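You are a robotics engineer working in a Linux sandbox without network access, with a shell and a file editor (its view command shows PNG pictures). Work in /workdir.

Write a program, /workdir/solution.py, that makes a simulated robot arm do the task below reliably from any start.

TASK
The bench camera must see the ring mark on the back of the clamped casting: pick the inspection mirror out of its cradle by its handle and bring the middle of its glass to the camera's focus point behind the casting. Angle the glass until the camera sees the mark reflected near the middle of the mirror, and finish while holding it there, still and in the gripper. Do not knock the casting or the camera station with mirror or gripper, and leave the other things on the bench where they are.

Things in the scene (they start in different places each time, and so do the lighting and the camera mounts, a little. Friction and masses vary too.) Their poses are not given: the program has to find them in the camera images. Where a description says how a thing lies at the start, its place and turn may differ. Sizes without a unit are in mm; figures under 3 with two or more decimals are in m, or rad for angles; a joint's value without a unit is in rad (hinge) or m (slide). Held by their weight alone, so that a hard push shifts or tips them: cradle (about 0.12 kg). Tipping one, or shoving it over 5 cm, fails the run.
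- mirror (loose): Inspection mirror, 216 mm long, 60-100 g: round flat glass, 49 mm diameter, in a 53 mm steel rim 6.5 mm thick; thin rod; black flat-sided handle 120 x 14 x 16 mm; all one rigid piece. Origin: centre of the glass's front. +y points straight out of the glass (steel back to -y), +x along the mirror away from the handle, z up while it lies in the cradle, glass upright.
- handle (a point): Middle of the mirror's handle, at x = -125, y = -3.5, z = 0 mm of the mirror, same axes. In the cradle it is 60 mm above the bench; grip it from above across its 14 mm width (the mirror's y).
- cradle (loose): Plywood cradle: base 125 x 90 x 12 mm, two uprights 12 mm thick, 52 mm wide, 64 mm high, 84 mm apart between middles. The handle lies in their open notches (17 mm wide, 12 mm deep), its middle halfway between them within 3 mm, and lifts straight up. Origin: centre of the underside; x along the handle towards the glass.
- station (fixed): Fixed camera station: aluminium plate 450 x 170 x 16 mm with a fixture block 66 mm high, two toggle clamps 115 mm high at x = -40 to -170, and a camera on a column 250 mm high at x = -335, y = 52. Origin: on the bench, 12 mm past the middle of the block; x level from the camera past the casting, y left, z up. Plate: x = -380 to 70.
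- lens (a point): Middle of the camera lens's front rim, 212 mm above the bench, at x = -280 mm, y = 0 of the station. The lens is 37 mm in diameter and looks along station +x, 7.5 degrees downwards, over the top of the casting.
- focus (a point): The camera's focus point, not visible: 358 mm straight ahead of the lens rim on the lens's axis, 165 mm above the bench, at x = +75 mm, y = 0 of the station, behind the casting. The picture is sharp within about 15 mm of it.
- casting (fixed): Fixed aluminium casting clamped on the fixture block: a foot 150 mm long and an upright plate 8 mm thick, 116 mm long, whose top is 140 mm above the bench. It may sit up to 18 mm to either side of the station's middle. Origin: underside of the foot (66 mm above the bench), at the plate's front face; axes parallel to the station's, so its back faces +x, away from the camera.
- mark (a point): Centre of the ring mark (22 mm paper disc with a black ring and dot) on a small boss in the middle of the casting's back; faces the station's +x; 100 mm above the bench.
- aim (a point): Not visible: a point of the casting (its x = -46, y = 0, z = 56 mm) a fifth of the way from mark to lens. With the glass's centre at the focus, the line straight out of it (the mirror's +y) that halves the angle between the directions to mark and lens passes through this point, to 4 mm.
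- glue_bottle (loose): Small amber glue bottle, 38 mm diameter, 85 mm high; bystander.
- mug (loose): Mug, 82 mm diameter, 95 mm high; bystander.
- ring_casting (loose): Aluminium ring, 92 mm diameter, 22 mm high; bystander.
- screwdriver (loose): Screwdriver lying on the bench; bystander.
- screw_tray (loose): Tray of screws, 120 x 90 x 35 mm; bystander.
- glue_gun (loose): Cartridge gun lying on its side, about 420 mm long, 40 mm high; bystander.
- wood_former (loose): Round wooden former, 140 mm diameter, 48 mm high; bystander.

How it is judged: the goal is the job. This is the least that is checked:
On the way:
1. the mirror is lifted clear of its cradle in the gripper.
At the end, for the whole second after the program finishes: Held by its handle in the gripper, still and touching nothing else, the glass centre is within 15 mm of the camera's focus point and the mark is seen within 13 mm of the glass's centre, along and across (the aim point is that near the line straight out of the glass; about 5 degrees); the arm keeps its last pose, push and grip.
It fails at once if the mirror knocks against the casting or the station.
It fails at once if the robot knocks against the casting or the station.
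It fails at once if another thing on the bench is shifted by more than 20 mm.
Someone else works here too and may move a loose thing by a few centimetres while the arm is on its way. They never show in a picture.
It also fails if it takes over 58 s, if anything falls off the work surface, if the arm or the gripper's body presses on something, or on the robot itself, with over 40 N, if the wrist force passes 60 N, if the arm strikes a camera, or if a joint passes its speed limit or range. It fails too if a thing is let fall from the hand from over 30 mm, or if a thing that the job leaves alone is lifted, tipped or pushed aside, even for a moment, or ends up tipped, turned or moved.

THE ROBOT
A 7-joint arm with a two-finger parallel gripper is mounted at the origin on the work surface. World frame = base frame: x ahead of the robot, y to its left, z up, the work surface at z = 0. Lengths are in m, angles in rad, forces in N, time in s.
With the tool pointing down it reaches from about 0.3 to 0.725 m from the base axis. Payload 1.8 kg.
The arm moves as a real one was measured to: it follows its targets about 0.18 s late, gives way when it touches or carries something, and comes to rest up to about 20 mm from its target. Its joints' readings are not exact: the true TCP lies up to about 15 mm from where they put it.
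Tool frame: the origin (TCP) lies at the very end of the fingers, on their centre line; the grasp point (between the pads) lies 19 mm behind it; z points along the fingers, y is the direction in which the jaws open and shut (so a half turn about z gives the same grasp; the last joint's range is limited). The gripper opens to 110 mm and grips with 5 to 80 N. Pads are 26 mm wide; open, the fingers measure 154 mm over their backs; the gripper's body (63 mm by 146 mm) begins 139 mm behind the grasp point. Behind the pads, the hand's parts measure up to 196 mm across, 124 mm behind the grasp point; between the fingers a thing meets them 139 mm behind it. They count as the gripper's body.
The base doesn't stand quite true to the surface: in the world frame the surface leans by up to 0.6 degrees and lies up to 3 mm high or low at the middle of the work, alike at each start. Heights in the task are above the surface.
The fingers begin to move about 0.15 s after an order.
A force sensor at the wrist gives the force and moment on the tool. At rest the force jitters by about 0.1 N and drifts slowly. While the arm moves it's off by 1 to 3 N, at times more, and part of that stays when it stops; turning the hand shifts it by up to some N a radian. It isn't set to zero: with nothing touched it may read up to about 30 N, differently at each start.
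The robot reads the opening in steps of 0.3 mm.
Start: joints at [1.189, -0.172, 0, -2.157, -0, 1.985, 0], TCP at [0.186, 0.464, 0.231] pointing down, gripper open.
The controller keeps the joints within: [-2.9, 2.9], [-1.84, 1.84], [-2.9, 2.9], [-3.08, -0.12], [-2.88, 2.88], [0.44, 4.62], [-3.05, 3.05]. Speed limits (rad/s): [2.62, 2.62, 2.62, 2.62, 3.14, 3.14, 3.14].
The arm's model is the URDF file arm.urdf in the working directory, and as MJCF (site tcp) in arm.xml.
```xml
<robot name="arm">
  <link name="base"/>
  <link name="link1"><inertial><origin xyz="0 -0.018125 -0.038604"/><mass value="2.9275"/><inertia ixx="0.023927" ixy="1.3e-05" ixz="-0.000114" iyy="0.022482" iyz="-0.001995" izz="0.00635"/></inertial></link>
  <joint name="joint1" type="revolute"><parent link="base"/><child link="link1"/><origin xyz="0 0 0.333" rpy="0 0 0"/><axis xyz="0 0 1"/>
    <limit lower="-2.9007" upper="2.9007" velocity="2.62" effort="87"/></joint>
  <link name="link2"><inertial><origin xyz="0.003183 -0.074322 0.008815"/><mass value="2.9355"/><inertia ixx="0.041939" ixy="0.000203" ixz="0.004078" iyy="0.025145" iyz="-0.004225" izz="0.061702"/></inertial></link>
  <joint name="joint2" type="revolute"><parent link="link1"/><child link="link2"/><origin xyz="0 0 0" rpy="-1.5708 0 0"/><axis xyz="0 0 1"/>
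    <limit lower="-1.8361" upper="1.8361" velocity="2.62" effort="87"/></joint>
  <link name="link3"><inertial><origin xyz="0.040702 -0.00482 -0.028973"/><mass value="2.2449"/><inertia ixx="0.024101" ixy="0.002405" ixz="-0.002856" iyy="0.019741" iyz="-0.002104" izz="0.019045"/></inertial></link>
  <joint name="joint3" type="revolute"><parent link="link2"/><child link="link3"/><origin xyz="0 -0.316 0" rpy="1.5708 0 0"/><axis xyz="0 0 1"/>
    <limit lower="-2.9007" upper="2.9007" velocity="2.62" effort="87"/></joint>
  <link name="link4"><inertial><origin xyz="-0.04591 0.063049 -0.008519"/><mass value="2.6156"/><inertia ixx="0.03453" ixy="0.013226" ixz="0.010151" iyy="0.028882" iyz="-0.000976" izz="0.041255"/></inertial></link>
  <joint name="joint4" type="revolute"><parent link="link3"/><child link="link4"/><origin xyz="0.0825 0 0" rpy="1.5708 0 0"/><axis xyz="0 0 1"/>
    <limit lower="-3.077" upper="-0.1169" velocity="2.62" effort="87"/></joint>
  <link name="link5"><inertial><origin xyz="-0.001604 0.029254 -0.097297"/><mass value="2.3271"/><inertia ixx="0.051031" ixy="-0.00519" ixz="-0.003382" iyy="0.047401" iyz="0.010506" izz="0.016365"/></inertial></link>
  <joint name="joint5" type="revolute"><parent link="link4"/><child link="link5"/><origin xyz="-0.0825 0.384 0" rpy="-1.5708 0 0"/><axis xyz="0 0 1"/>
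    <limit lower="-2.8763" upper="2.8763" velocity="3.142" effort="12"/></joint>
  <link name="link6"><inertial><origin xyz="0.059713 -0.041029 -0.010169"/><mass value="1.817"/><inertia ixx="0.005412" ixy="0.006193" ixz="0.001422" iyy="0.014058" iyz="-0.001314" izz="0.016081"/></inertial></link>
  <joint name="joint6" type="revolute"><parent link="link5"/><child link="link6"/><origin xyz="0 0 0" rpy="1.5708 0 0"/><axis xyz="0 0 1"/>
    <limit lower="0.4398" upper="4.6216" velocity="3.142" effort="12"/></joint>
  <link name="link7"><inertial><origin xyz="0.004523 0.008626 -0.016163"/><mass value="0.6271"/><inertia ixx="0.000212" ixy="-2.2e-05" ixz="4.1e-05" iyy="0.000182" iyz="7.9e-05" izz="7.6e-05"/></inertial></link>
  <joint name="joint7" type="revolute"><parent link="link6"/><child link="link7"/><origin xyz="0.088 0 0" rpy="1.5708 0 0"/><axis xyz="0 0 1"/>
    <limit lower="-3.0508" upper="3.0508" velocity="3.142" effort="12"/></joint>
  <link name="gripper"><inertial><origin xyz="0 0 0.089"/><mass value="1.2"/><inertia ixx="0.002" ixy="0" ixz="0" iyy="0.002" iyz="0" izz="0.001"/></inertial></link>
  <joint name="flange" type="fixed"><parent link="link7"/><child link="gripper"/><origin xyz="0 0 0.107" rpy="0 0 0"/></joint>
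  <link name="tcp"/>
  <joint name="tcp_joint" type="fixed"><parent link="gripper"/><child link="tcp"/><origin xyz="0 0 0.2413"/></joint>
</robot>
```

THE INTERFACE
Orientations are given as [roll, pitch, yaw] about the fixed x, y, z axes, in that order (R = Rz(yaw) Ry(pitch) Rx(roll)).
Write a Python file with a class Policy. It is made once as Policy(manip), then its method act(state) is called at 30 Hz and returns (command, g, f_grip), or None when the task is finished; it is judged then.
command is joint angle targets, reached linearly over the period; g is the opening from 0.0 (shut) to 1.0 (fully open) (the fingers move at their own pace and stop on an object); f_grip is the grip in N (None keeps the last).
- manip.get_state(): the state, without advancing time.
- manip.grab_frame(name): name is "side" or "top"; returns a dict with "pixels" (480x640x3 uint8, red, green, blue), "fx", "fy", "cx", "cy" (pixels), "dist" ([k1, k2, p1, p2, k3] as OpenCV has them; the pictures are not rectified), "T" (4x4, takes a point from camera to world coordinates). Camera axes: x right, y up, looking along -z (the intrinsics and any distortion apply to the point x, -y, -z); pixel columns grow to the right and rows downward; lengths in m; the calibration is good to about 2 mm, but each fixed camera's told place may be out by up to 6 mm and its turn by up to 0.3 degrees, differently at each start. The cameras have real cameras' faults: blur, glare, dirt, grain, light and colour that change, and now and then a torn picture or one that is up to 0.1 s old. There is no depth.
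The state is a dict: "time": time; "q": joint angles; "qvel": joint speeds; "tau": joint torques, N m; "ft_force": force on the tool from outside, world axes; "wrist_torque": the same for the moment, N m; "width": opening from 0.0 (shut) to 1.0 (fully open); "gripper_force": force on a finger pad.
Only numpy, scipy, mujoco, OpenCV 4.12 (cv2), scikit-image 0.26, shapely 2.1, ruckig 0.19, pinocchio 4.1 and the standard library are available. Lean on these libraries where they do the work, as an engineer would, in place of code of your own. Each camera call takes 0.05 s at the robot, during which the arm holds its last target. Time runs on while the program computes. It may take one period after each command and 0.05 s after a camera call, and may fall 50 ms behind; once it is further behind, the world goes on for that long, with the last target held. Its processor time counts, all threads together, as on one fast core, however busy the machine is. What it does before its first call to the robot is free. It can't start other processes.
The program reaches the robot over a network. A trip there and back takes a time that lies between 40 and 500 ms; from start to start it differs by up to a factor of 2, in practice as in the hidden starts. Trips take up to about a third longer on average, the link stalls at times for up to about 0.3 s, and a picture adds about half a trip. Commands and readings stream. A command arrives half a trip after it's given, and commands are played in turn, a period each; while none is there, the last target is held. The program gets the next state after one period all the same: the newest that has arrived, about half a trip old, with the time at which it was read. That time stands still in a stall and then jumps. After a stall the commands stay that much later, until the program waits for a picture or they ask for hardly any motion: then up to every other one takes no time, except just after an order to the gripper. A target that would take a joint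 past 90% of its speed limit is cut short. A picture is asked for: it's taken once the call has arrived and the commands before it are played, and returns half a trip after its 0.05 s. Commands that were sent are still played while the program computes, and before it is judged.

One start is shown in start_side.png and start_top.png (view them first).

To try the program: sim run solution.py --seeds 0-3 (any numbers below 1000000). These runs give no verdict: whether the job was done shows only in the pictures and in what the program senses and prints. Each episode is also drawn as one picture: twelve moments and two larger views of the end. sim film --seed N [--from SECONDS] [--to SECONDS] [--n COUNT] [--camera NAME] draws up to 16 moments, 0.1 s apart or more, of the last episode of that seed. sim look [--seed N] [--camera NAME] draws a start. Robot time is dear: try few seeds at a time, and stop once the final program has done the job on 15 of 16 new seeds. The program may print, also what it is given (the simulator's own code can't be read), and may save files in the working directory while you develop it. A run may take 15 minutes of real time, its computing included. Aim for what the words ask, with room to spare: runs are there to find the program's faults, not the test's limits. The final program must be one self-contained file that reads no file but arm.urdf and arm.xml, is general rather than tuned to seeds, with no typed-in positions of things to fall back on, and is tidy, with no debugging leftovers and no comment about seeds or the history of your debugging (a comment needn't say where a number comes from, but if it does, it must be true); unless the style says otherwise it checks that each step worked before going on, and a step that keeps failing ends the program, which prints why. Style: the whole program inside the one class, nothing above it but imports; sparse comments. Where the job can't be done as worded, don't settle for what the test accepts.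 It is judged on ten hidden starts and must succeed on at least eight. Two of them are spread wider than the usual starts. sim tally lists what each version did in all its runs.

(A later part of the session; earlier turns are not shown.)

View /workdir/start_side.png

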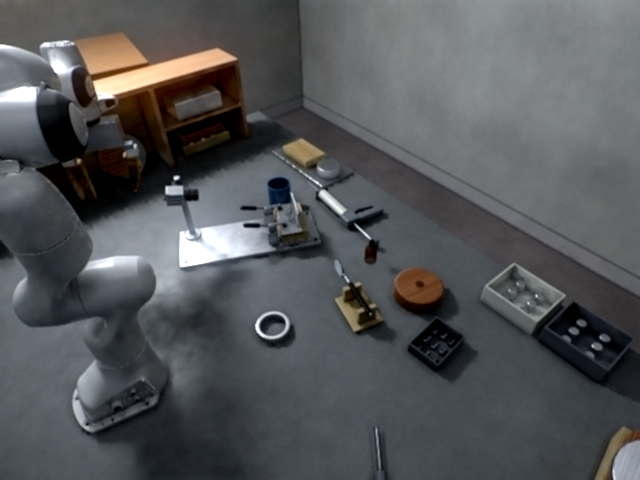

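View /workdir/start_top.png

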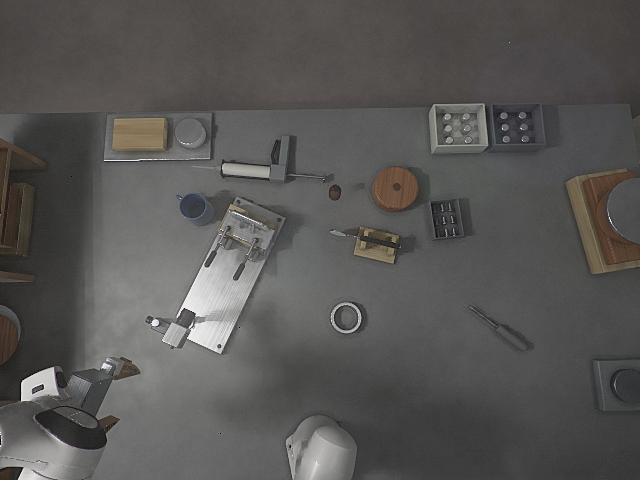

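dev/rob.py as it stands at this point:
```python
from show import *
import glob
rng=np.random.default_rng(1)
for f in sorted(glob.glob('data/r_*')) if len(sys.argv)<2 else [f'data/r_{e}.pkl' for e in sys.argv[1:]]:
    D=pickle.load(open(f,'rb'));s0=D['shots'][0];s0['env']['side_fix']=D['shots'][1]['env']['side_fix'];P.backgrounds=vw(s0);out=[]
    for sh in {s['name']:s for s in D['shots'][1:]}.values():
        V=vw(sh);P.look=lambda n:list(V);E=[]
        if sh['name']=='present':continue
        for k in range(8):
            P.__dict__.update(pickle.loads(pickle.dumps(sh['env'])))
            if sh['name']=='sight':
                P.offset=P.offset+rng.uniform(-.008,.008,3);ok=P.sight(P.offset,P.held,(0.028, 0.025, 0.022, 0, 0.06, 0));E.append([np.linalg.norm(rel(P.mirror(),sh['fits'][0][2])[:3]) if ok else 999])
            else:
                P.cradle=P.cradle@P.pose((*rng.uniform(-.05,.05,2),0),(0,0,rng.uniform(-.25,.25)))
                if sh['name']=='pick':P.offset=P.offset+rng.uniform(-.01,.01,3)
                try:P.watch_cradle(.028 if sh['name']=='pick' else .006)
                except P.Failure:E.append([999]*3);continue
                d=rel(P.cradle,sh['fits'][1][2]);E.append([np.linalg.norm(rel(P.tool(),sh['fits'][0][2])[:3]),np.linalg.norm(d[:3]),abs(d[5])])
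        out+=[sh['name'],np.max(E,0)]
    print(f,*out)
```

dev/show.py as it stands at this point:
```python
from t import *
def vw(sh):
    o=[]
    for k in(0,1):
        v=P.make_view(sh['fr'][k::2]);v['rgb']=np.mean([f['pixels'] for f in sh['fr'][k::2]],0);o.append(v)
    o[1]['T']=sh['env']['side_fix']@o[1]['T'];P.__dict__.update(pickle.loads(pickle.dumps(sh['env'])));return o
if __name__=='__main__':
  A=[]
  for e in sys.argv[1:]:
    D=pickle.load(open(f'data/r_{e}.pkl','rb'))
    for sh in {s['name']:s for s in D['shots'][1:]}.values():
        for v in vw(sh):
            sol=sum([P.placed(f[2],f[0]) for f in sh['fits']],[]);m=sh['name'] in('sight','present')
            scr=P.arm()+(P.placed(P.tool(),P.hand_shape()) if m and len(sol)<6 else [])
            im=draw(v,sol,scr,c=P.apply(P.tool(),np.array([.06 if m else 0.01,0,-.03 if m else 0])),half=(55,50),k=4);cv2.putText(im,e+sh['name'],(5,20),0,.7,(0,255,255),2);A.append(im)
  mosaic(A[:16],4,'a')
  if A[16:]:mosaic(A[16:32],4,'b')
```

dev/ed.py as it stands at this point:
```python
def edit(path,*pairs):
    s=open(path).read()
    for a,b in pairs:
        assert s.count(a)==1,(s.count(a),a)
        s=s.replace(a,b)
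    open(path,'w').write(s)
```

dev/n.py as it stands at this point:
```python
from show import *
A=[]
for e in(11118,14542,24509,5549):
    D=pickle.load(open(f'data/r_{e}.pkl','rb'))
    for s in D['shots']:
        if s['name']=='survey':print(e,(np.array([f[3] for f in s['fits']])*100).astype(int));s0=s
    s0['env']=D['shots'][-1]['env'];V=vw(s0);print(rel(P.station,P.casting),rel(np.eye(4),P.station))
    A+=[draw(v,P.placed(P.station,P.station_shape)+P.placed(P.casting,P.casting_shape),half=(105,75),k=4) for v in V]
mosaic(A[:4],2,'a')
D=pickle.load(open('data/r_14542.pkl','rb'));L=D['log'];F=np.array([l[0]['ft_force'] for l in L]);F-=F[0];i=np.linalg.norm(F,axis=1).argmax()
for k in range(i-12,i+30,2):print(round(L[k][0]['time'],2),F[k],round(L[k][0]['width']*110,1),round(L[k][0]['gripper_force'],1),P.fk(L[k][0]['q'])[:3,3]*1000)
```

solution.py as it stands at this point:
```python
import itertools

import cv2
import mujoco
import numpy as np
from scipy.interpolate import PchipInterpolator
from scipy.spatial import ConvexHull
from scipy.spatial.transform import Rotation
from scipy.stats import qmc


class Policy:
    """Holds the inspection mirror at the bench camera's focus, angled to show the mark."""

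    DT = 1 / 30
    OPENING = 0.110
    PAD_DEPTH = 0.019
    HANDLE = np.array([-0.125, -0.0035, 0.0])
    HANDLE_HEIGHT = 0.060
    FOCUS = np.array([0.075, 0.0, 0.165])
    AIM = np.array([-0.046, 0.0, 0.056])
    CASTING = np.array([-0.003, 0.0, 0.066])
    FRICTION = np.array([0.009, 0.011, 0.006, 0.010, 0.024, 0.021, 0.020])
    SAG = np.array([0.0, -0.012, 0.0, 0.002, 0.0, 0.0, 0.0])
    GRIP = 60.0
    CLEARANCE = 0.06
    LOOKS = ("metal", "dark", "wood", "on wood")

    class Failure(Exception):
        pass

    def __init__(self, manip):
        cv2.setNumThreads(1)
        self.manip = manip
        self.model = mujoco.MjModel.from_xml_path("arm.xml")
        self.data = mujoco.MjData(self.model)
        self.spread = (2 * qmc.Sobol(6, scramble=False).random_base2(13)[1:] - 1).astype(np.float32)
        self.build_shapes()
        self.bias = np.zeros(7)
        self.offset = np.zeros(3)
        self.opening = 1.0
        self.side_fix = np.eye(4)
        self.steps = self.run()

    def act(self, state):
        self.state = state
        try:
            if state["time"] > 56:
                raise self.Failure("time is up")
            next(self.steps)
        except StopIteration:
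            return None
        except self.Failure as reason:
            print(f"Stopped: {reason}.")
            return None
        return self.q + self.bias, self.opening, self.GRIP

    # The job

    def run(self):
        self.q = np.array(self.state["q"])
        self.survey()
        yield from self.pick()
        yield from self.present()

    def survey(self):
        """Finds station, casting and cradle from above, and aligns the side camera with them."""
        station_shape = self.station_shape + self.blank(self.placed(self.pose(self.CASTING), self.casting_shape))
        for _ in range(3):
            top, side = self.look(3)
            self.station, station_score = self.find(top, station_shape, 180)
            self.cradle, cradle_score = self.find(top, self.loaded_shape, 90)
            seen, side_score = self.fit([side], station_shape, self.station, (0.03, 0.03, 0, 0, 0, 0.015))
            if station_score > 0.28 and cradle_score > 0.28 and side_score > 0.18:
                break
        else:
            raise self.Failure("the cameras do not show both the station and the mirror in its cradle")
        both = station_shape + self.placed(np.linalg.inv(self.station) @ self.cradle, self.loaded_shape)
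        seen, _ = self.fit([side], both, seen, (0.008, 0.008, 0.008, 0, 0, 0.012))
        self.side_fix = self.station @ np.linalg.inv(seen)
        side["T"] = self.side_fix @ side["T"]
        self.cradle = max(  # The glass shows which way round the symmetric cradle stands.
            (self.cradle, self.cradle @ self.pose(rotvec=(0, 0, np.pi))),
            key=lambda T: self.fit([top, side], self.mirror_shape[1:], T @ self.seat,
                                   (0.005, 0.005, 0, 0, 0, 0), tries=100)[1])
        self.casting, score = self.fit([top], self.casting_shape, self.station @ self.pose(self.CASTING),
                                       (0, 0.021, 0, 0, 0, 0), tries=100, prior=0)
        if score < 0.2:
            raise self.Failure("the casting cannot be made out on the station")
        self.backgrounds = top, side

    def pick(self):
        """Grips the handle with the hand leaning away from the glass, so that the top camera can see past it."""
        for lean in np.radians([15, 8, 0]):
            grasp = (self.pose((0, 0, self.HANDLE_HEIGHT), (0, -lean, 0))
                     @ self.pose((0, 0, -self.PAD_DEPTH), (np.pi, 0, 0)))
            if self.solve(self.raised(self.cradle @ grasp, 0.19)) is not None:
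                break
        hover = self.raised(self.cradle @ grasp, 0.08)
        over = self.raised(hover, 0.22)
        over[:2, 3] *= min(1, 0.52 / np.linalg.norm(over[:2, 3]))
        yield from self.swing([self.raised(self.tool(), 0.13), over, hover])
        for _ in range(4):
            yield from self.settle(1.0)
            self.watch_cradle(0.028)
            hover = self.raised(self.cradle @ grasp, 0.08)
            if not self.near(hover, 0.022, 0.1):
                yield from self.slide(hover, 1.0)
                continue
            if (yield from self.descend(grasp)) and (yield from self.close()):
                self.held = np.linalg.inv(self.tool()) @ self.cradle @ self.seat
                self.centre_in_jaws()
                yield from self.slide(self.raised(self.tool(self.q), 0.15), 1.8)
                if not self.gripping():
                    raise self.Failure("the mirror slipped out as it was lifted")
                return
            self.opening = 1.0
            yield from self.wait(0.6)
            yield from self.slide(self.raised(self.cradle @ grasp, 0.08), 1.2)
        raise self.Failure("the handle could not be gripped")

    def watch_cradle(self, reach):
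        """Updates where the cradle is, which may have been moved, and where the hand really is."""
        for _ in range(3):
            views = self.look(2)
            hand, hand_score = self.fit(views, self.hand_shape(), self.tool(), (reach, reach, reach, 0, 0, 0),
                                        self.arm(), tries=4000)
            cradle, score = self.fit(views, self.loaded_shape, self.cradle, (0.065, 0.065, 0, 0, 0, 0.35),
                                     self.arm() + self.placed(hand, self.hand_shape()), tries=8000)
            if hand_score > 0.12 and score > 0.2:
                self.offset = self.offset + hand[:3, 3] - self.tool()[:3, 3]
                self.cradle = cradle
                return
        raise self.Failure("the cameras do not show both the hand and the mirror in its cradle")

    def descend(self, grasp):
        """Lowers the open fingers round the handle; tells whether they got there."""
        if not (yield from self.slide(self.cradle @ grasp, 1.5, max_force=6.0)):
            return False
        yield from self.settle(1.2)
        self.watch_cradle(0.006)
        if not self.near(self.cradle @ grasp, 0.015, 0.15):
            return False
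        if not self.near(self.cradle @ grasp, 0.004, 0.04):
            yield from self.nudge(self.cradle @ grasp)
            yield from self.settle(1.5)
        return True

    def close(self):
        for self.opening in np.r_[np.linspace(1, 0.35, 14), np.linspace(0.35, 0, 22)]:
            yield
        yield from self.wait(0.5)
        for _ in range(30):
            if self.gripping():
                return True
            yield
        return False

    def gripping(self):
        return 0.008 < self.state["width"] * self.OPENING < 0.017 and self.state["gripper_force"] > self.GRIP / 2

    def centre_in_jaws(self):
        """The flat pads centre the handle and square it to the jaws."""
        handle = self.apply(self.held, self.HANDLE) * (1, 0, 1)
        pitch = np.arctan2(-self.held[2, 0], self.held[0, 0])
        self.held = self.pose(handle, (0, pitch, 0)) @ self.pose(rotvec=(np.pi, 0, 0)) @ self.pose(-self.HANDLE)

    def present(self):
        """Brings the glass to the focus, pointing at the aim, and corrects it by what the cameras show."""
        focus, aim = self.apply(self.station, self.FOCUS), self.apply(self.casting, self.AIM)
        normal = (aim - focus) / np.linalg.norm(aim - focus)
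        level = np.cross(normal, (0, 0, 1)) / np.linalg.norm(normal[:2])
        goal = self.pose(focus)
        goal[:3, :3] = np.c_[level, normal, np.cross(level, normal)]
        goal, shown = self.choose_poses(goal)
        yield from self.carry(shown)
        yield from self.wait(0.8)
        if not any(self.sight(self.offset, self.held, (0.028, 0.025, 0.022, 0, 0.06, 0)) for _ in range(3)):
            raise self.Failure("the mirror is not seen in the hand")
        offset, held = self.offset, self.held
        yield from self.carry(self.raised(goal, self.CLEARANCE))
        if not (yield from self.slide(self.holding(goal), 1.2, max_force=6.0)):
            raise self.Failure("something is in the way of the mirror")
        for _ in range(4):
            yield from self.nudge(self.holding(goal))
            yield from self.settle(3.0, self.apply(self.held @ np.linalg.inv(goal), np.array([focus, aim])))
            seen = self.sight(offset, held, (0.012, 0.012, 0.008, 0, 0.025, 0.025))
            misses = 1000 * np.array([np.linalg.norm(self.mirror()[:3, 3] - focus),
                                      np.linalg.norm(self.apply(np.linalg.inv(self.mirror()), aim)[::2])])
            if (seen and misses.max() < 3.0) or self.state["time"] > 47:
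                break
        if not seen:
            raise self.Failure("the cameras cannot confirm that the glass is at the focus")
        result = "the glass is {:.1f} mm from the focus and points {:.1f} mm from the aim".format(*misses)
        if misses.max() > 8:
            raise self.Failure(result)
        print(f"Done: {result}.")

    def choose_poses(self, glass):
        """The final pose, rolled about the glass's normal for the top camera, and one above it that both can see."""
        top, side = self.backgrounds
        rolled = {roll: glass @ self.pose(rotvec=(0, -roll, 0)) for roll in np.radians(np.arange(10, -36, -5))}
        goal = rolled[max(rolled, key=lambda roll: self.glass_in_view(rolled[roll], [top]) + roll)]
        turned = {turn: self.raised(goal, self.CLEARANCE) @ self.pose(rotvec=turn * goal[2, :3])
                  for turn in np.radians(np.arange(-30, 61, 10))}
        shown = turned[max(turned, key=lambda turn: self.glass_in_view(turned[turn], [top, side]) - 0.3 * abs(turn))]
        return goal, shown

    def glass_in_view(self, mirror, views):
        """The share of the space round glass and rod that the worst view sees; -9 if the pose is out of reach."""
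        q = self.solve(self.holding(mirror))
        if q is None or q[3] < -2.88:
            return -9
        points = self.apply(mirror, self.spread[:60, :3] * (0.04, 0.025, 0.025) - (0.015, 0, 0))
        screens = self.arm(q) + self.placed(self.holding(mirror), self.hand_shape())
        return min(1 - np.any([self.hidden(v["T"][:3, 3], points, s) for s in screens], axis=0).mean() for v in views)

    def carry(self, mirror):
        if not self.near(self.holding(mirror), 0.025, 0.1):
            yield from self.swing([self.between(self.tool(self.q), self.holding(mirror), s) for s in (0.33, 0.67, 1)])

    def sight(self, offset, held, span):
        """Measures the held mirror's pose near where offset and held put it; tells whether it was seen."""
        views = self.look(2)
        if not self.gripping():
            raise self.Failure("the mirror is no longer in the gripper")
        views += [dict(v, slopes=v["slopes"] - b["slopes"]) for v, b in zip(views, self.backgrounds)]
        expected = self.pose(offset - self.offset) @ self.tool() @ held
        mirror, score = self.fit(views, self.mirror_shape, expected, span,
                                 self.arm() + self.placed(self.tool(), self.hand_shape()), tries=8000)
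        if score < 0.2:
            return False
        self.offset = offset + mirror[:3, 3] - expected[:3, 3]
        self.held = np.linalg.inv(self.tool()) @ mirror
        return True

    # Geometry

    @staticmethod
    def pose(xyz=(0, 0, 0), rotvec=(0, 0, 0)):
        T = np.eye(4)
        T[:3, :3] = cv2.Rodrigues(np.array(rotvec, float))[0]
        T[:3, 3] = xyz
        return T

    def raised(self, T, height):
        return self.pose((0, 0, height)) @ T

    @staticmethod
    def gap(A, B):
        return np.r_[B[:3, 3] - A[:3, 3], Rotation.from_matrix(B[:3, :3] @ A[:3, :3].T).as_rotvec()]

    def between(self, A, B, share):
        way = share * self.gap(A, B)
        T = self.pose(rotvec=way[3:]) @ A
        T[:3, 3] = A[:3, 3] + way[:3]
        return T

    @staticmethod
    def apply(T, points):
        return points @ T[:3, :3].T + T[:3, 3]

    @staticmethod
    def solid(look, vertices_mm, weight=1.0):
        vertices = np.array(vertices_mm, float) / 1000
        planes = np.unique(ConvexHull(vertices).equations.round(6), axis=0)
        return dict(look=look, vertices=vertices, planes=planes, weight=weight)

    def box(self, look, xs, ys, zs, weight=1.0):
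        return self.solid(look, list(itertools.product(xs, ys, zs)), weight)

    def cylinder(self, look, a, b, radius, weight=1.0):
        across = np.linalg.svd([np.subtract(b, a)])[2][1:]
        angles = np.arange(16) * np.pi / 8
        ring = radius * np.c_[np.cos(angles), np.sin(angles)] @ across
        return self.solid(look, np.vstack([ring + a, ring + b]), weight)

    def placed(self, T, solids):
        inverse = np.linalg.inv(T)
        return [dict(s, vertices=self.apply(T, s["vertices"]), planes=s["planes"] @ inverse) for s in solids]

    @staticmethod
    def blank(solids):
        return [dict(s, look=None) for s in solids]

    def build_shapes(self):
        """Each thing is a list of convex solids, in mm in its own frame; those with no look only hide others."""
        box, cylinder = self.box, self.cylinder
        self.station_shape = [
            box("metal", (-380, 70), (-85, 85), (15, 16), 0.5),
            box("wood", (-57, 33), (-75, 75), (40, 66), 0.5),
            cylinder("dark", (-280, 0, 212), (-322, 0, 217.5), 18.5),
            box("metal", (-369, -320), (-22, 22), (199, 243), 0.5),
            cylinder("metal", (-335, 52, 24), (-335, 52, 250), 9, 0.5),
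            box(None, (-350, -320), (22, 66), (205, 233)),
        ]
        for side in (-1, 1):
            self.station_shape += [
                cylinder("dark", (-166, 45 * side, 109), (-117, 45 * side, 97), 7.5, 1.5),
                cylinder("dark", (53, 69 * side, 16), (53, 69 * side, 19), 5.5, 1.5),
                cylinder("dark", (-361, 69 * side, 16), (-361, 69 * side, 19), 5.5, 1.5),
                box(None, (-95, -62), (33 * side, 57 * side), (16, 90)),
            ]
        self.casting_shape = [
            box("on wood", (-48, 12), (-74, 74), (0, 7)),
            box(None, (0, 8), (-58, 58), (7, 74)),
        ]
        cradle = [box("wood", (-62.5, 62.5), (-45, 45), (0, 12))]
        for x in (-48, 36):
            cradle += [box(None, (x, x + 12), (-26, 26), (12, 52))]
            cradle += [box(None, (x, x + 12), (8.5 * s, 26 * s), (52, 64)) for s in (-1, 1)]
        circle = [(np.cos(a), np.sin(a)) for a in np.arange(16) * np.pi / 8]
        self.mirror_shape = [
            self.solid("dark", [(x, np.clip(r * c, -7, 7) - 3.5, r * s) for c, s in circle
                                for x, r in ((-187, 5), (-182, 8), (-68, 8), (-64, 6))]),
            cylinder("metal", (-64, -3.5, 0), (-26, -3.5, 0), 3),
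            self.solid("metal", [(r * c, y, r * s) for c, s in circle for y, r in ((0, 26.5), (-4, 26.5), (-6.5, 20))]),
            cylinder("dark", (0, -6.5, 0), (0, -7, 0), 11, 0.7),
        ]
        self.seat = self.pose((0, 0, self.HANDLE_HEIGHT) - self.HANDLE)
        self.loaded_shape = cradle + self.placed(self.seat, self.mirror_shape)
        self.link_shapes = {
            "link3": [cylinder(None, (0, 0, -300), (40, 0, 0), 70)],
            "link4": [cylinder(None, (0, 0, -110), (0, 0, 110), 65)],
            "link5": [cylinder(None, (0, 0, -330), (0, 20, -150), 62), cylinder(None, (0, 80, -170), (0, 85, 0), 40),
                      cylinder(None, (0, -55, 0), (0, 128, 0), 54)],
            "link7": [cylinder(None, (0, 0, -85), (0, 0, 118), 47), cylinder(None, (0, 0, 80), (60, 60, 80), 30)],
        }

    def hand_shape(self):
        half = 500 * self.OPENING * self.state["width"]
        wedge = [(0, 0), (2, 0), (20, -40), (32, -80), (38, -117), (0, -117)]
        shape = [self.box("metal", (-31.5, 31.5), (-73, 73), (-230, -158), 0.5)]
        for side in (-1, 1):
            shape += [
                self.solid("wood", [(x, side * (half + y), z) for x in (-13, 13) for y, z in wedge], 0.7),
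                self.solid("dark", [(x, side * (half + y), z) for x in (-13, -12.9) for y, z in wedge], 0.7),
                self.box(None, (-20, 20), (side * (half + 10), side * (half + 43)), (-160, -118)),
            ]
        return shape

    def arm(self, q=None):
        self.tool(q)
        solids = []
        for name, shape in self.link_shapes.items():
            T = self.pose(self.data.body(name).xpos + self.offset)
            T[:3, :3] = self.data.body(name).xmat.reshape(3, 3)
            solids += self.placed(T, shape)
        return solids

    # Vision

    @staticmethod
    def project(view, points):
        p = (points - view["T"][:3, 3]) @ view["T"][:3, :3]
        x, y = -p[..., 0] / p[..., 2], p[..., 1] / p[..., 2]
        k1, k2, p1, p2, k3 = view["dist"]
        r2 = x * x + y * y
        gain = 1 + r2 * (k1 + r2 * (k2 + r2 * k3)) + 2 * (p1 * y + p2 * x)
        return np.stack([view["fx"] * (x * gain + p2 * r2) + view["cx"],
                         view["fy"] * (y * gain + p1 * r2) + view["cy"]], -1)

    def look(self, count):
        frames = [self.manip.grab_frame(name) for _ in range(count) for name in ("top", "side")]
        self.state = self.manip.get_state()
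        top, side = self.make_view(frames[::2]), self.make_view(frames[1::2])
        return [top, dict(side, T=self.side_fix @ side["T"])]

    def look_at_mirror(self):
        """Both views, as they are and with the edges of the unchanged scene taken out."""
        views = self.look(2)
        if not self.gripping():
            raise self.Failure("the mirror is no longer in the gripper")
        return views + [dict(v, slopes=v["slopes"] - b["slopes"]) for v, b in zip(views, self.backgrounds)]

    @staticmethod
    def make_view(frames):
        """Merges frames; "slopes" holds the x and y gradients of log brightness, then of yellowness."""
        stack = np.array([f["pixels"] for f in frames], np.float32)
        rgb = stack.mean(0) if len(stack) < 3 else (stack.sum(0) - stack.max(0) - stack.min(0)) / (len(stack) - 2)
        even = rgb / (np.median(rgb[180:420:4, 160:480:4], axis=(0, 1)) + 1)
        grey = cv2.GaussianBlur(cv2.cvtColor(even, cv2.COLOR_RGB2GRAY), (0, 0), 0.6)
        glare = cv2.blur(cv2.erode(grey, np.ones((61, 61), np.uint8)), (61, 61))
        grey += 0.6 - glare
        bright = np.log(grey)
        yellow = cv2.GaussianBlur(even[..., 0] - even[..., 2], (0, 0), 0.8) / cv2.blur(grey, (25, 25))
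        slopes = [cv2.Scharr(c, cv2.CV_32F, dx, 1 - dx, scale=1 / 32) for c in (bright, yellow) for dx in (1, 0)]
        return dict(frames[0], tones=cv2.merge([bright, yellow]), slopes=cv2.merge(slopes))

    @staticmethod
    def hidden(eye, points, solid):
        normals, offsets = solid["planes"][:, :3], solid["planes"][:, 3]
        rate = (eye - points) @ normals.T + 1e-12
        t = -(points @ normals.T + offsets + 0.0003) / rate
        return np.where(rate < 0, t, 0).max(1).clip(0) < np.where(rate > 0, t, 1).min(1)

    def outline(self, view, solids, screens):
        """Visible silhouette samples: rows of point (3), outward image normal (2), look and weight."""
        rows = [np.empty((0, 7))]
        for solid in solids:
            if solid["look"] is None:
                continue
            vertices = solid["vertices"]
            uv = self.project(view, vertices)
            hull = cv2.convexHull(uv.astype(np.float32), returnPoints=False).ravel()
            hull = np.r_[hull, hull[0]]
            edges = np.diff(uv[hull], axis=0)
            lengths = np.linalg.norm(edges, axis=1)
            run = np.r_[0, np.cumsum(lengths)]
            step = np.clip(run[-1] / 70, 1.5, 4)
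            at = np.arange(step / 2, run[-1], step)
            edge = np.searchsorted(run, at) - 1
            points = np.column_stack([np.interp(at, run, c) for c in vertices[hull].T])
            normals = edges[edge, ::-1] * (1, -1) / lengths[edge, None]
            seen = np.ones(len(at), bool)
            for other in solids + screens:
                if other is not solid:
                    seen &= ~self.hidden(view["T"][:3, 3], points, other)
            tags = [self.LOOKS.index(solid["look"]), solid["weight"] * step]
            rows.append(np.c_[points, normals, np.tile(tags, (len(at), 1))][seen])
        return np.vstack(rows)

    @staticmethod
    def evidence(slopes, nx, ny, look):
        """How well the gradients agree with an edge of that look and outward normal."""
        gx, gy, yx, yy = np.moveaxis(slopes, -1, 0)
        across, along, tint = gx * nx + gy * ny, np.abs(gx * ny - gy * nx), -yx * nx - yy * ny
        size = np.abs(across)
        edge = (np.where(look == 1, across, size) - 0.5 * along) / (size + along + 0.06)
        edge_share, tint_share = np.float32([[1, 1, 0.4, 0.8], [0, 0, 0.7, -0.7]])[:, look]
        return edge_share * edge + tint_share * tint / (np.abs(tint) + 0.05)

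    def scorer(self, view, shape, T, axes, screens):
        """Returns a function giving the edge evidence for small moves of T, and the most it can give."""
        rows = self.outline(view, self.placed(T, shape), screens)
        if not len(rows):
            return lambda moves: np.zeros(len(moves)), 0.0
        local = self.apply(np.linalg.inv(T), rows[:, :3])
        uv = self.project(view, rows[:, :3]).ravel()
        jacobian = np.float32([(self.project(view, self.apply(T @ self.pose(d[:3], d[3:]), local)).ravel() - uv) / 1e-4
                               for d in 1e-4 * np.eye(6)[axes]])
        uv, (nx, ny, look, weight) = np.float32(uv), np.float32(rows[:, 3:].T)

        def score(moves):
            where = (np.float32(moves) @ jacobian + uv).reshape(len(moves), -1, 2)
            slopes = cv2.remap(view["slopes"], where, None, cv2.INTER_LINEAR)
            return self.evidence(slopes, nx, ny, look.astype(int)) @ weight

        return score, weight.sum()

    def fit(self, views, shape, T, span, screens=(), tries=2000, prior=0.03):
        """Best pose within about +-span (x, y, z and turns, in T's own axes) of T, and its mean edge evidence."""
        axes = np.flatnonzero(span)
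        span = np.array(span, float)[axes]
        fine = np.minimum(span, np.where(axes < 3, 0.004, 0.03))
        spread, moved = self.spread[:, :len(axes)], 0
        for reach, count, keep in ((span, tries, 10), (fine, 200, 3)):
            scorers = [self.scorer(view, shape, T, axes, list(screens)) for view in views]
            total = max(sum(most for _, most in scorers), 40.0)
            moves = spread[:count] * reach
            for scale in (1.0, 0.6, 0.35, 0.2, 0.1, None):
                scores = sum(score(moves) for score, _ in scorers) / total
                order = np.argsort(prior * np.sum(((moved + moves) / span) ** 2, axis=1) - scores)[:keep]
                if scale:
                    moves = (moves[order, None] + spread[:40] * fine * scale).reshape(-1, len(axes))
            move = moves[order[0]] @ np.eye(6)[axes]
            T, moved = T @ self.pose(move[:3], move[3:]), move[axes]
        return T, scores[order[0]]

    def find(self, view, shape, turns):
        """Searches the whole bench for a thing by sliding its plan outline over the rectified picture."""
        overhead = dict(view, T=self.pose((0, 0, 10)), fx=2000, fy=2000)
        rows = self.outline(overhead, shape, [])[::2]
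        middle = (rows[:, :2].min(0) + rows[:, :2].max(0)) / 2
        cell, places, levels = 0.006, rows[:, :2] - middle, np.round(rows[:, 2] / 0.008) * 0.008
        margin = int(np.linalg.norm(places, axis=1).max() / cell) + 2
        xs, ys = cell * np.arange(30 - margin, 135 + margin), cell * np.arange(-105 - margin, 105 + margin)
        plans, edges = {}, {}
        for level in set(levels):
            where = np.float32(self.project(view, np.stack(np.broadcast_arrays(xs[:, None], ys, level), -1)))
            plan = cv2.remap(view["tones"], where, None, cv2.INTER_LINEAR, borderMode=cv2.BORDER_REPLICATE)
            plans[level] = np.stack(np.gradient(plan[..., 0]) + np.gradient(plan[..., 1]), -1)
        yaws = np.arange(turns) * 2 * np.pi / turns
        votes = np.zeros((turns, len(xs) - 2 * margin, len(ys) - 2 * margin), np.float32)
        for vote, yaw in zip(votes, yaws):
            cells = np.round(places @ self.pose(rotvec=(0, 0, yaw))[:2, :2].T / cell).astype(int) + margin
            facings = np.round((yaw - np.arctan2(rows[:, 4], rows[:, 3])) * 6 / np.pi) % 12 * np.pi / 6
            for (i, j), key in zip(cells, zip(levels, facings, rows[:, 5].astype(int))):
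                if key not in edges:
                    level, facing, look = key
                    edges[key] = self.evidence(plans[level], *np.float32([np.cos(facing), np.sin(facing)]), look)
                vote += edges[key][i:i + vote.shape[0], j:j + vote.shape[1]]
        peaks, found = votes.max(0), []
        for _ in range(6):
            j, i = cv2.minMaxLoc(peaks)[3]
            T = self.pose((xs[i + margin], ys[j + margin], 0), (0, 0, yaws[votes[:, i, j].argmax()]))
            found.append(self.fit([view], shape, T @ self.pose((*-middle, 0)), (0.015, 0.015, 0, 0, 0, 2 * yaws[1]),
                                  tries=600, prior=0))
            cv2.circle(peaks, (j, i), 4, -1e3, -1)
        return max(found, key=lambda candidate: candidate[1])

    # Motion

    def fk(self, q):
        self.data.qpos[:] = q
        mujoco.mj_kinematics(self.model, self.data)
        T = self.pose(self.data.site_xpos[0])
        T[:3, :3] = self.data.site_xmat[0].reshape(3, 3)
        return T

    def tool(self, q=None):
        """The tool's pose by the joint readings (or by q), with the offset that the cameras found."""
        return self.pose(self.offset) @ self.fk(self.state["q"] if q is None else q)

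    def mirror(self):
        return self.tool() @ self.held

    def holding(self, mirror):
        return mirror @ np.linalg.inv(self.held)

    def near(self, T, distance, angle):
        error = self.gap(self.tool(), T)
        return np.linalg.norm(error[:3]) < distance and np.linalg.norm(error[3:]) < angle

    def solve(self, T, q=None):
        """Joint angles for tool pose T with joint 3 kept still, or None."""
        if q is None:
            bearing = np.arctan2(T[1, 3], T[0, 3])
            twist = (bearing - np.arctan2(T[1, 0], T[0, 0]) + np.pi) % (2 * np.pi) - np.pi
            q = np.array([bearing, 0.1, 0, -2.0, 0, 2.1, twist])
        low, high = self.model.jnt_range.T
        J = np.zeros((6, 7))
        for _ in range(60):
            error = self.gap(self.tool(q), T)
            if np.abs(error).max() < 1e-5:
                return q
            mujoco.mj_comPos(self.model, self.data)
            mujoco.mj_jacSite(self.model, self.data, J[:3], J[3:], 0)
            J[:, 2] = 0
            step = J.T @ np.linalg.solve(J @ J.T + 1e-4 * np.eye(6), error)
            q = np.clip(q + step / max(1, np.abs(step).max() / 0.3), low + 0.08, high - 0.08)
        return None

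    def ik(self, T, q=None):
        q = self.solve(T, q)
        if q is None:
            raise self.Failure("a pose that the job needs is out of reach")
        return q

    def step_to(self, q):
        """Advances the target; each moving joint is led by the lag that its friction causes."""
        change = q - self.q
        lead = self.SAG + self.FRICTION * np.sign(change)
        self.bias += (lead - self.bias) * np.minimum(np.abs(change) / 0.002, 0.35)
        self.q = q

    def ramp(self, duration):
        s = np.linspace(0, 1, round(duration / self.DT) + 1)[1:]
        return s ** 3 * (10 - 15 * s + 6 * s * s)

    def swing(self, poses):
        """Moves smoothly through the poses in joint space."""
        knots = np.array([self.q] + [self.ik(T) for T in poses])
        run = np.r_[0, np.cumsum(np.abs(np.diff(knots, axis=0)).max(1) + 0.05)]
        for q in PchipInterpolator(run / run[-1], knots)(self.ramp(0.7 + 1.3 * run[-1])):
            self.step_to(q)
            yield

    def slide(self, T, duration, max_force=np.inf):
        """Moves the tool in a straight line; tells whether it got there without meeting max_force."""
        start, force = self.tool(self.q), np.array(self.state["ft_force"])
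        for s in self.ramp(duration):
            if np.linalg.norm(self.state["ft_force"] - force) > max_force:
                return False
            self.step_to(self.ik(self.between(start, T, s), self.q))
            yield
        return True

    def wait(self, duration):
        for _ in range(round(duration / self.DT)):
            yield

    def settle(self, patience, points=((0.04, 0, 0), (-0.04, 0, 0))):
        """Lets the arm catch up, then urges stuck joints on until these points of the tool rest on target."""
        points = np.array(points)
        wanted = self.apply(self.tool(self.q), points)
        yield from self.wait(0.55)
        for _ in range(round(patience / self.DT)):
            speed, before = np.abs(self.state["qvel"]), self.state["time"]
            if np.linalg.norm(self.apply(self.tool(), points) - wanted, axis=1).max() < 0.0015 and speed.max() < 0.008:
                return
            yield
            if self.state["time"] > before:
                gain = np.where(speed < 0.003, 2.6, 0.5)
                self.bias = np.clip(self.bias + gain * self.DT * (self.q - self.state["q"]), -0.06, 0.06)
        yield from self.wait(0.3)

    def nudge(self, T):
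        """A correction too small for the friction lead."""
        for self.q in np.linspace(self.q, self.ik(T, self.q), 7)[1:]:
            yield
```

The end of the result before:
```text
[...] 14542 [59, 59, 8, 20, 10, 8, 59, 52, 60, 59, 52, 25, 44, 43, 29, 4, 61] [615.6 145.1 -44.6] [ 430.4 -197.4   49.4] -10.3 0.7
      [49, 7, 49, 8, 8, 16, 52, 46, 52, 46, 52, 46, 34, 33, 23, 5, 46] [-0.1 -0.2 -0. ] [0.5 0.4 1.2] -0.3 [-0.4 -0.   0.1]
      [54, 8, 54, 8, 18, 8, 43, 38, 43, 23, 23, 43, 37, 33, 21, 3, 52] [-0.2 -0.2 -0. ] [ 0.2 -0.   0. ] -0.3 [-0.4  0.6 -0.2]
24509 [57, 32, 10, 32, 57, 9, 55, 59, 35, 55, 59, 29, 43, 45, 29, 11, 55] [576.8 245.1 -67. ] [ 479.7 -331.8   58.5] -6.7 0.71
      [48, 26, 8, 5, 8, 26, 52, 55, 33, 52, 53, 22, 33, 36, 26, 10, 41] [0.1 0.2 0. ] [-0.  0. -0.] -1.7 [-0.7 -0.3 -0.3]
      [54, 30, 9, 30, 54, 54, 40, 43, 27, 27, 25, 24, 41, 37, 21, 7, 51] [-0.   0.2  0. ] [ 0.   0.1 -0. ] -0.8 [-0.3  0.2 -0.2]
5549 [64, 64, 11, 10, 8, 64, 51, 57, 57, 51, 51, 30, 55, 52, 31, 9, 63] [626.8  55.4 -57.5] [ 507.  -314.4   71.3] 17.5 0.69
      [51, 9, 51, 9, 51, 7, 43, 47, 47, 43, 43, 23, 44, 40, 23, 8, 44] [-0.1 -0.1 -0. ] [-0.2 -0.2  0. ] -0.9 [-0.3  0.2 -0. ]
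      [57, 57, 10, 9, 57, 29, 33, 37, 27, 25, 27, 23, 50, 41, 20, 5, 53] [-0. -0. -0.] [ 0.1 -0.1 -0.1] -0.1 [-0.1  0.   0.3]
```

```bash
cd /workdir; OMP_NUM_THREADS=1 python dev/rob.py 11118 14542 24509 5549 13417 18207 14489; cat > dev/o.py <<'E'
from show import *
for e in(11118,14542,24509,5549,13417,18207,14489,19663):
    D=pickle.load(open(f'data/r_{e}.pkl','rb'));s0=D['shots'][0];s0['env']['side_fix']=D['shots'][-1]['env']['side_fix'];bg=vw(s0);o=[]
    for sh in [s for s in D['shots'] if s['name']=='sight'][:1]+D['shots'][-1:]:
        for V in(vw(dict(s0,fr=s0['fr'][:2],env=sh['env'])),vw(sh)):
            V+=[dict(v,slopes=v['slopes']-b['slopes']) for v,b in zip(V,bg)];f=sh['fits'][0]
            R,q=P.fit(V,P.mirror_shape,f[1],*f[4],**f[5]);o+=[q*100]
        o+=[np.linalg.norm(rel(R,f[2])[:3])]
    print(e,np.array(o))
E
python dev/o.py; sed -n 1,250p solution.py; awk 'length>120' solution.py
```

```text
data/r_11118.pkl survey [347.8 564.2 125.4] pick [3.7 0.3 0.1] descend [0.1 1.6 0.1] sight [8.7]
data/r_14542.pkl pick [8.8 0.2 0.2] descend [0.6 0.3 0.2] sight [1.8]
data/r_24509.pkl pick [2.4 0.6 0.4] descend [0.2 5.9 0.7] sight [1.2]
data/r_5549.pkl pick [3.  0.3 0.1] descend [0.6 7.1 0.4] sight [2.7]
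data/r_13417.pkl pick [11.4  0.3  0.2] descend [0.3 0.6 0.2] sight [1.5]
data/r_18207.pkl pick [2.1 0.2 0.2] descend [0.4 0.2 0.1] sight [1.8]
data/r_14489.pkl pick [5.7 0.3 0.3] descend [0.7 0.1 0.1] sight [0.9]
11118 [ 6.3 35.6  0.1  4.6 38.7  1.7]
14542 [ 7.  36.5  0.4  7.1 47.9  0.5]
24509 [ 9.3 43.   0.   6.2 47.   0.7]
5549 [ 5.5 43.9  0.6  8.5 43.1  0.4]
13417 [ 4.5 33.5  1.  10.  32.6  0.2]
18207 [11.  44.6  0.9  5.6 40.8  0.4]
14489 [ 2.3 36.8  0.4 -0.1 50.1  0.6]
19663 [ 7.3 37.4  0.4  9.7 38.5  0.4]
import itertools

import cv2
import mujoco
import numpy as np
from scipy.interpolate import PchipInterpolator
from scipy.spatial import ConvexHull
from scipy.spatial.transform import Rotation
from scipy.stats import qmc


class Policy:
    """Holds the inspection mirror at the bench camera's focus, angled to show the mark."""

    DT = 1 / 30
    OPENING = 0.110
    PAD_DEPTH = 0.019
    HANDLE = np.array([-0.125, -0.0035, 0.0])
    HANDLE_HEIGHT = 0.060
    FOCUS = np.array([0.075, 0.0, 0.165])
    AIM = np.array([-0.046, 0.0, 0.056])
    CASTING = np.array([-0.003, 0.0, 0.066])
    FRICTION = np.array([0.009, 0.011, 0.006, 0.010, 0.024, 0.021, 0.020])
    SAG = np.array([0.0, -0.012, 0.0, 0.002, 0.0, 0.0, 0.0])
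    GRIP = 60.0
    CLEARANCE = 0.06
    LOOKS = ("metal", "dark", "wood", "on wood")

    class Failure(Exception):
        pass

    def __init__(self, manip):
        cv2.setNumThreads(1)
        self.manip = manip
        self.model = mujoco.MjModel.from_xml_path("arm.xml")
        self.data = mujoco.MjData(self.model)
        self.spread = (2 * qmc.Sobol(6, scramble=False).random_base2(13)[1:] - 1).astype(np.float32)
        self.build_shapes()
        self.bias = np.zeros(7)
        self.offset = np.zeros(3)
        self.opening = 1.0
        self.side_fix = np.eye(4)
        self.steps = self.run()

    def act(self, state):
        self.state = state
        try:
            if state["time"] > 56:
                raise self.Failure("time is up")
            next(self.steps)
        except StopIteration:
            return None
        except self.Failure as reason:
            print(f"Stopped: {reason}.")
            return None
        return self.q + self.bias, self.opening, self.GRIP

    # The job

    def run(self):
        self.q = np.array(self.state["q"])
        self.survey()
        yield from self.pick()
        yield from self.present()

    def survey(self):
        """Finds station, casting and cradle from above, and aligns the side camera with them."""
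        station_shape = self.station_shape + self.blank(self.placed(self.pose(self.CASTING), self.casting_shape))
        for _ in range(3):
            top, side = self.look(3)
            self.station, station_score = self.find(top, station_shape, 180)
            self.cradle, cradle_score = self.find(top, self.loaded_shape, 90)
            seen, side_score = self.fit([side], station_shape, self.station, (0.03, 0.03, 0, 0, 0, 0.015))
            if station_score > 0.28 and cradle_score > 0.28 and side_score > 0.18:
                break
        else:
            raise self.Failure("the cameras do not show both the station and the mirror in its cradle")
        both = station_shape + self.placed(np.linalg.inv(self.station) @ self.cradle, self.loaded_shape)
        seen, _ = self.fit([side], both, seen, (0.008, 0.008, 0.008, 0, 0, 0.012))
        self.side_fix = self.station @ np.linalg.inv(seen)
        side["T"] = self.side_fix @ side["T"]
        self.cradle = max(  # The glass shows which way round the symmetric cradle stands.
            (self.cradle, self.cradle @ self.pose(rotvec=(0, 0, np.pi))),
            key=lambda T: self.fit([top, side], self.mirror_shape[1:], T @ self.seat,
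                                   (0.005, 0.005, 0, 0, 0, 0), tries=100)[1])
        self.casting, score = self.fit([top], self.casting_shape, self.station @ self.pose(self.CASTING),
                                       (0, 0.021, 0, 0, 0, 0), tries=100, prior=0)
        if score < 0.2:
            raise self.Failure("the casting cannot be made out on the station")
        self.backgrounds = top, side

    def pick(self):
        """Grips the handle with the hand leaning away from the glass, so that the top camera can see past it."""
        for lean in np.radians([15, 8, 0]):
            grasp = (self.pose((0, 0, self.HANDLE_HEIGHT), (0, -lean, 0))
                     @ self.pose((0, 0, -self.PAD_DEPTH), (np.pi, 0, 0)))
            if self.solve(self.raised(self.cradle @ grasp, 0.19)) is not None:
                break
        hover = self.raised(self.cradle @ grasp, 0.08)
        over = self.raised(hover, 0.22)
        over[:2, 3] *= min(1, 0.52 / np.linalg.norm(over[:2, 3]))
        yield from self.swing([self.raised(self.tool(), 0.13), over, hover])
        for _ in range(4):
            yield from self.settle(1.0)
            self.watch_cradle(0.028)
            hover = self.raised(self.cradle @ grasp, 0.08)
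            if not self.near(hover, 0.022, 0.1):
                yield from self.slide(hover, 1.0)
                continue
            if (yield from self.descend(grasp)) and (yield from self.close()):
                self.held = np.linalg.inv(self.tool()) @ self.cradle @ self.seat
                self.centre_in_jaws()
                yield from self.slide(self.raised(self.tool(self.q), 0.15), 1.8)
                if not self.gripping():
                    raise self.Failure("the mirror slipped out as it was lifted")
                return
            self.opening = 1.0
            yield from self.wait(0.6)
            yield from self.slide(self.raised(self.cradle @ grasp, 0.08), 1.2)
        raise self.Failure("the handle could not be gripped")

    def watch_cradle(self, reach):
        """Updates where the cradle is, which may have been moved, and where the hand really is."""
        for _ in range(3):
            views = self.look(2)
            hand, hand_score = self.fit(views, self.hand_shape(), self.tool(), (reach, reach, reach, 0, 0, 0),
                                        self.arm(), tries=4000)
            cradle, score = self.fit(views, self.loaded_shape, self.cradle, (0.065, 0.065, 0, 0, 0, 0.35),
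                                     self.arm() + self.placed(hand, self.hand_shape()), tries=8000)
            if hand_score > 0.12 and score > 0.2:
                self.offset = self.offset + hand[:3, 3] - self.tool()[:3, 3]
                self.cradle = cradle
                return
        raise self.Failure("the cameras do not show both the hand and the mirror in its cradle")

    def descend(self, grasp):
        """Lowers the open fingers round the handle; tells whether they got there."""
        if not (yield from self.slide(self.cradle @ grasp, 1.5, max_force=6.0)):
            return False
        yield from self.settle(1.2)
        self.watch_cradle(0.006)
        if not self.near(self.cradle @ grasp, 0.015, 0.15):
            return False
        if not self.near(self.cradle @ grasp, 0.004, 0.04):
            yield from self.nudge(self.cradle @ grasp)
            yield from self.settle(1.5)
        return True

    def close(self):
        for self.opening in np.r_[np.linspace(1, 0.35, 14), np.linspace(0.35, 0, 22)]:
            yield
        yield from self.wait(0.5)
        for _ in range(30):
            if self.gripping():
                return True
            yield
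        return False

    def gripping(self):
        return 0.008 < self.state["width"] * self.OPENING < 0.017 and self.state["gripper_force"] > self.GRIP / 2

    def centre_in_jaws(self):
        """The flat pads centre the handle and square it to the jaws."""
        handle = self.apply(self.held, self.HANDLE) * (1, 0, 1)
        pitch = np.arctan2(-self.held[2, 0], self.held[0, 0])
        self.held = self.pose(handle, (0, pitch, 0)) @ self.pose(rotvec=(np.pi, 0, 0)) @ self.pose(-self.HANDLE)

    def present(self):
        """Brings the glass to the focus, pointing at the aim, and corrects it by what the cameras show."""
        focus, aim = self.apply(self.station, self.FOCUS), self.apply(self.casting, self.AIM)
        normal = (aim - focus) / np.linalg.norm(aim - focus)
        level = np.cross(normal, (0, 0, 1)) / np.linalg.norm(normal[:2])
        goal = self.pose(focus)
        goal[:3, :3] = np.c_[level, normal, np.cross(level, normal)]
        goal, shown = self.choose_poses(goal)
        yield from self.carry(shown)
        yield from self.wait(0.8)
        if not any(self.sight(self.offset, self.held, (0.028, 0.025, 0.022, 0, 0.06, 0)) for _ in range(3)):
            raise self.Failure("the mirror is not seen in the hand")
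        offset, held = self.offset, self.held
        yield from self.carry(self.raised(goal, self.CLEARANCE))
        if not (yield from self.slide(self.holding(goal), 1.2, max_force=6.0)):
            raise self.Failure("something is in the way of the mirror")
        for _ in range(4):
            yield from self.nudge(self.holding(goal))
            yield from self.settle(3.0, self.apply(self.held @ np.linalg.inv(goal), np.array([focus, aim])))
            seen = self.sight(offset, held, (0.012, 0.012, 0.008, 0, 0.025, 0.025))
            misses = 1000 * np.array([np.linalg.norm(self.mirror()[:3, 3] - focus),
                                      np.linalg.norm(self.apply(np.linalg.inv(self.mirror()), aim)[::2])])
            if (seen and misses.max() < 3.0) or self.state["time"] > 47:
                break
        if not seen:
            raise self.Failure("the cameras cannot confirm that the glass is at the focus")
        result = "the glass is {:.1f} mm from the focus and points {:.1f} mm from the aim".format(*misses)
        if misses.max() > 8:
            raise self.Failure(result)
        print(f"Done: {result}.")

    def choose_poses(self, glass):
        """The final pose, rolled about the glass's normal for the top camera, and one above it that both can see."""
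        top, side = self.backgrounds
        rolled = {roll: glass @ self.pose(rotvec=(0, -roll, 0)) for roll in np.radians(np.arange(10, -36, -5))}
        goal = rolled[max(rolled, key=lambda roll: self.glass_in_view(rolled[roll], [top]) + roll)]
        turned = {turn: self.raised(goal, self.CLEARANCE) @ self.pose(rotvec=turn * goal[2, :3])
                  for turn in np.radians(np.arange(-30, 61, 10))}
        shown = turned[max(turned, key=lambda turn: self.glass_in_view(turned[turn], [top, side]) - 0.3 * abs(turn))]
        return goal, shown

    def glass_in_view(self, mirror, views):
        """The share of the space round glass and rod that the worst view sees; -9 if the pose is out of reach."""
        q = self.solve(self.holding(mirror))
        if q is None or q[3] < -2.88:
            return -9
        points = self.apply(mirror, self.spread[:60, :3] * (0.04, 0.025, 0.025) - (0.015, 0, 0))
        screens = self.arm(q) + self.placed(self.holding(mirror), self.hand_shape())
        return min(1 - np.any([self.hidden(v["T"][:3, 3], points, s) for s in screens], axis=0).mean() for v in views)

    def carry(self, mirror):
        if not self.near(self.holding(mirror), 0.025, 0.1):
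            yield from self.swing([self.between(self.tool(self.q), self.holding(mirror), s) for s in (0.33, 0.67, 1)])

    def sight(self, offset, held, span):
        """Measures the held mirror's pose near where offset and held put it; tells whether it was seen."""
        views = self.look(2)
        if not self.gripping():
            raise self.Failure("the mirror is no longer in the gripper")
        views += [dict(v, slopes=v["slopes"] - b["slopes"]) for v, b in zip(views, self.backgrounds)]
        expected = self.pose(offset - self.offset) @ self.tool() @ held
        mirror, score = self.fit(views, self.mirror_shape, expected, span,
                                 self.arm() + self.placed(self.tool(), self.hand_shape()), tries=8000)
        if score < 0.2:
            return False
        self.offset = offset + mirror[:3, 3] - expected[:3, 3]
        self.held = np.linalg.inv(self.tool()) @ mirror
        return True

    # Geometry

    @staticmethod
    def pose(xyz=(0, 0, 0), rotvec=(0, 0, 0)):
        T = np.eye(4)
        T[:3, :3] = cv2.Rodrigues(np.array(rotvec, float))[0]
        T[:3, 3] = xyz
        return T

    def raised(self, T, height):
        return self.pose((0, 0, height)) @ T

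    @staticmethod
    def gap(A, B):
```

```bash
cd /workdir; python - <<'E'
import sys;sys.path.insert(0,'dev')
from ed import edit
edit('solution.py',("random_base2(13)","random_base2(14)"),("(span, tries, 10)","(span, tries, 16)"),
("self.placed(self.tool(), self.hand_shape()), tries=8000","self.placed(self.tool(), self.hand_shape()), tries=16000"),
("self.placed(hand, self.hand_shape()), tries=8000","self.placed(hand, self.hand_shape()), tries=16000"),
("        self.cradle = max(  # The glass shows which way round the symmetric cradle stands.\n","        # The glass shows which way round the symmetric cradle stands.\n        self.cradle = max(\n"),
("    def watch_cradle(self, reach):","    def watch_cradle(self, doubt):"),("(reach, reach, reach, 0, 0, 0)","(doubt, doubt, doubt, 0, 0, 0)"))
E
OMP_NUM_THREADS=1 python dev/rob.py 11118 24509 5549; sim run solution.py --seeds 100-103
```

```text
data/r_11118.pkl survey [347.8 564.2 125.5] pick [3.7 0.3 0.1] descend [0.1 1.5 0.2] sight [8.7]
data/r_24509.pkl pick [1.9 4.  0.1] descend [0.4 6.1 0.5] sight [0.9]
data/r_5549.pkl pick [9.1 0.4 0.1] descend [0.2 7.  0.2] sight [2.2]
seed 100: ran (30.13 s, 1.79 s of it while the program computed)
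  peaks (forces smoothed over 0.04 s; joint_speed as a share of its limit): {'wrist_N': 2.91, 'joint_speed': 0.67}
  printed:
    Done: the glass is 2.2 mm from the focus and points 2.4 mm from the aim.
seed 101: ran (38.08 s, 1.69 s of it while the program computed)
  peaks (forces smoothed over 0.04 s; joint_speed as a share of its limit): {'wrist_N': 4.31, 'joint_speed': 0.69}
  printed:
    Done: the glass is 1.4 mm from the focus and points 0.6 mm from the aim.
seed 102: ran (30.87 s, 1.7 s of it while the program computed)
  peaks (forces smoothed over 0.04 s; joint_speed as a share of its limit): {'wrist_N': 4.26, 'joint_speed': 0.72}
  printed:
    Done: the glass is 2.3 mm from the focus and points 2.2 mm from the aim.
seed 103: ran (39.28 s, 1.85 s of it while the program computed)
  peaks (forces smoothed over 0.04 s; joint_speed as a share of its limit): {'wrist_N': 5.0, 'joint_speed': 0.67}
  printed:
    Done: the glass is 2.2 mm from the focus and points 2.2 mm from the aim.
seed 100 drawn, picture: /workdir/pics/film_27_100.png
seed 101 drawn, picture: /workdir/pics/film_27_101.png
seed 102 drawn, picture: /workdir/pics/film_27_102.png
seed 103 drawn, picture: /workdir/pics/film_27_103.png
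4 run
```

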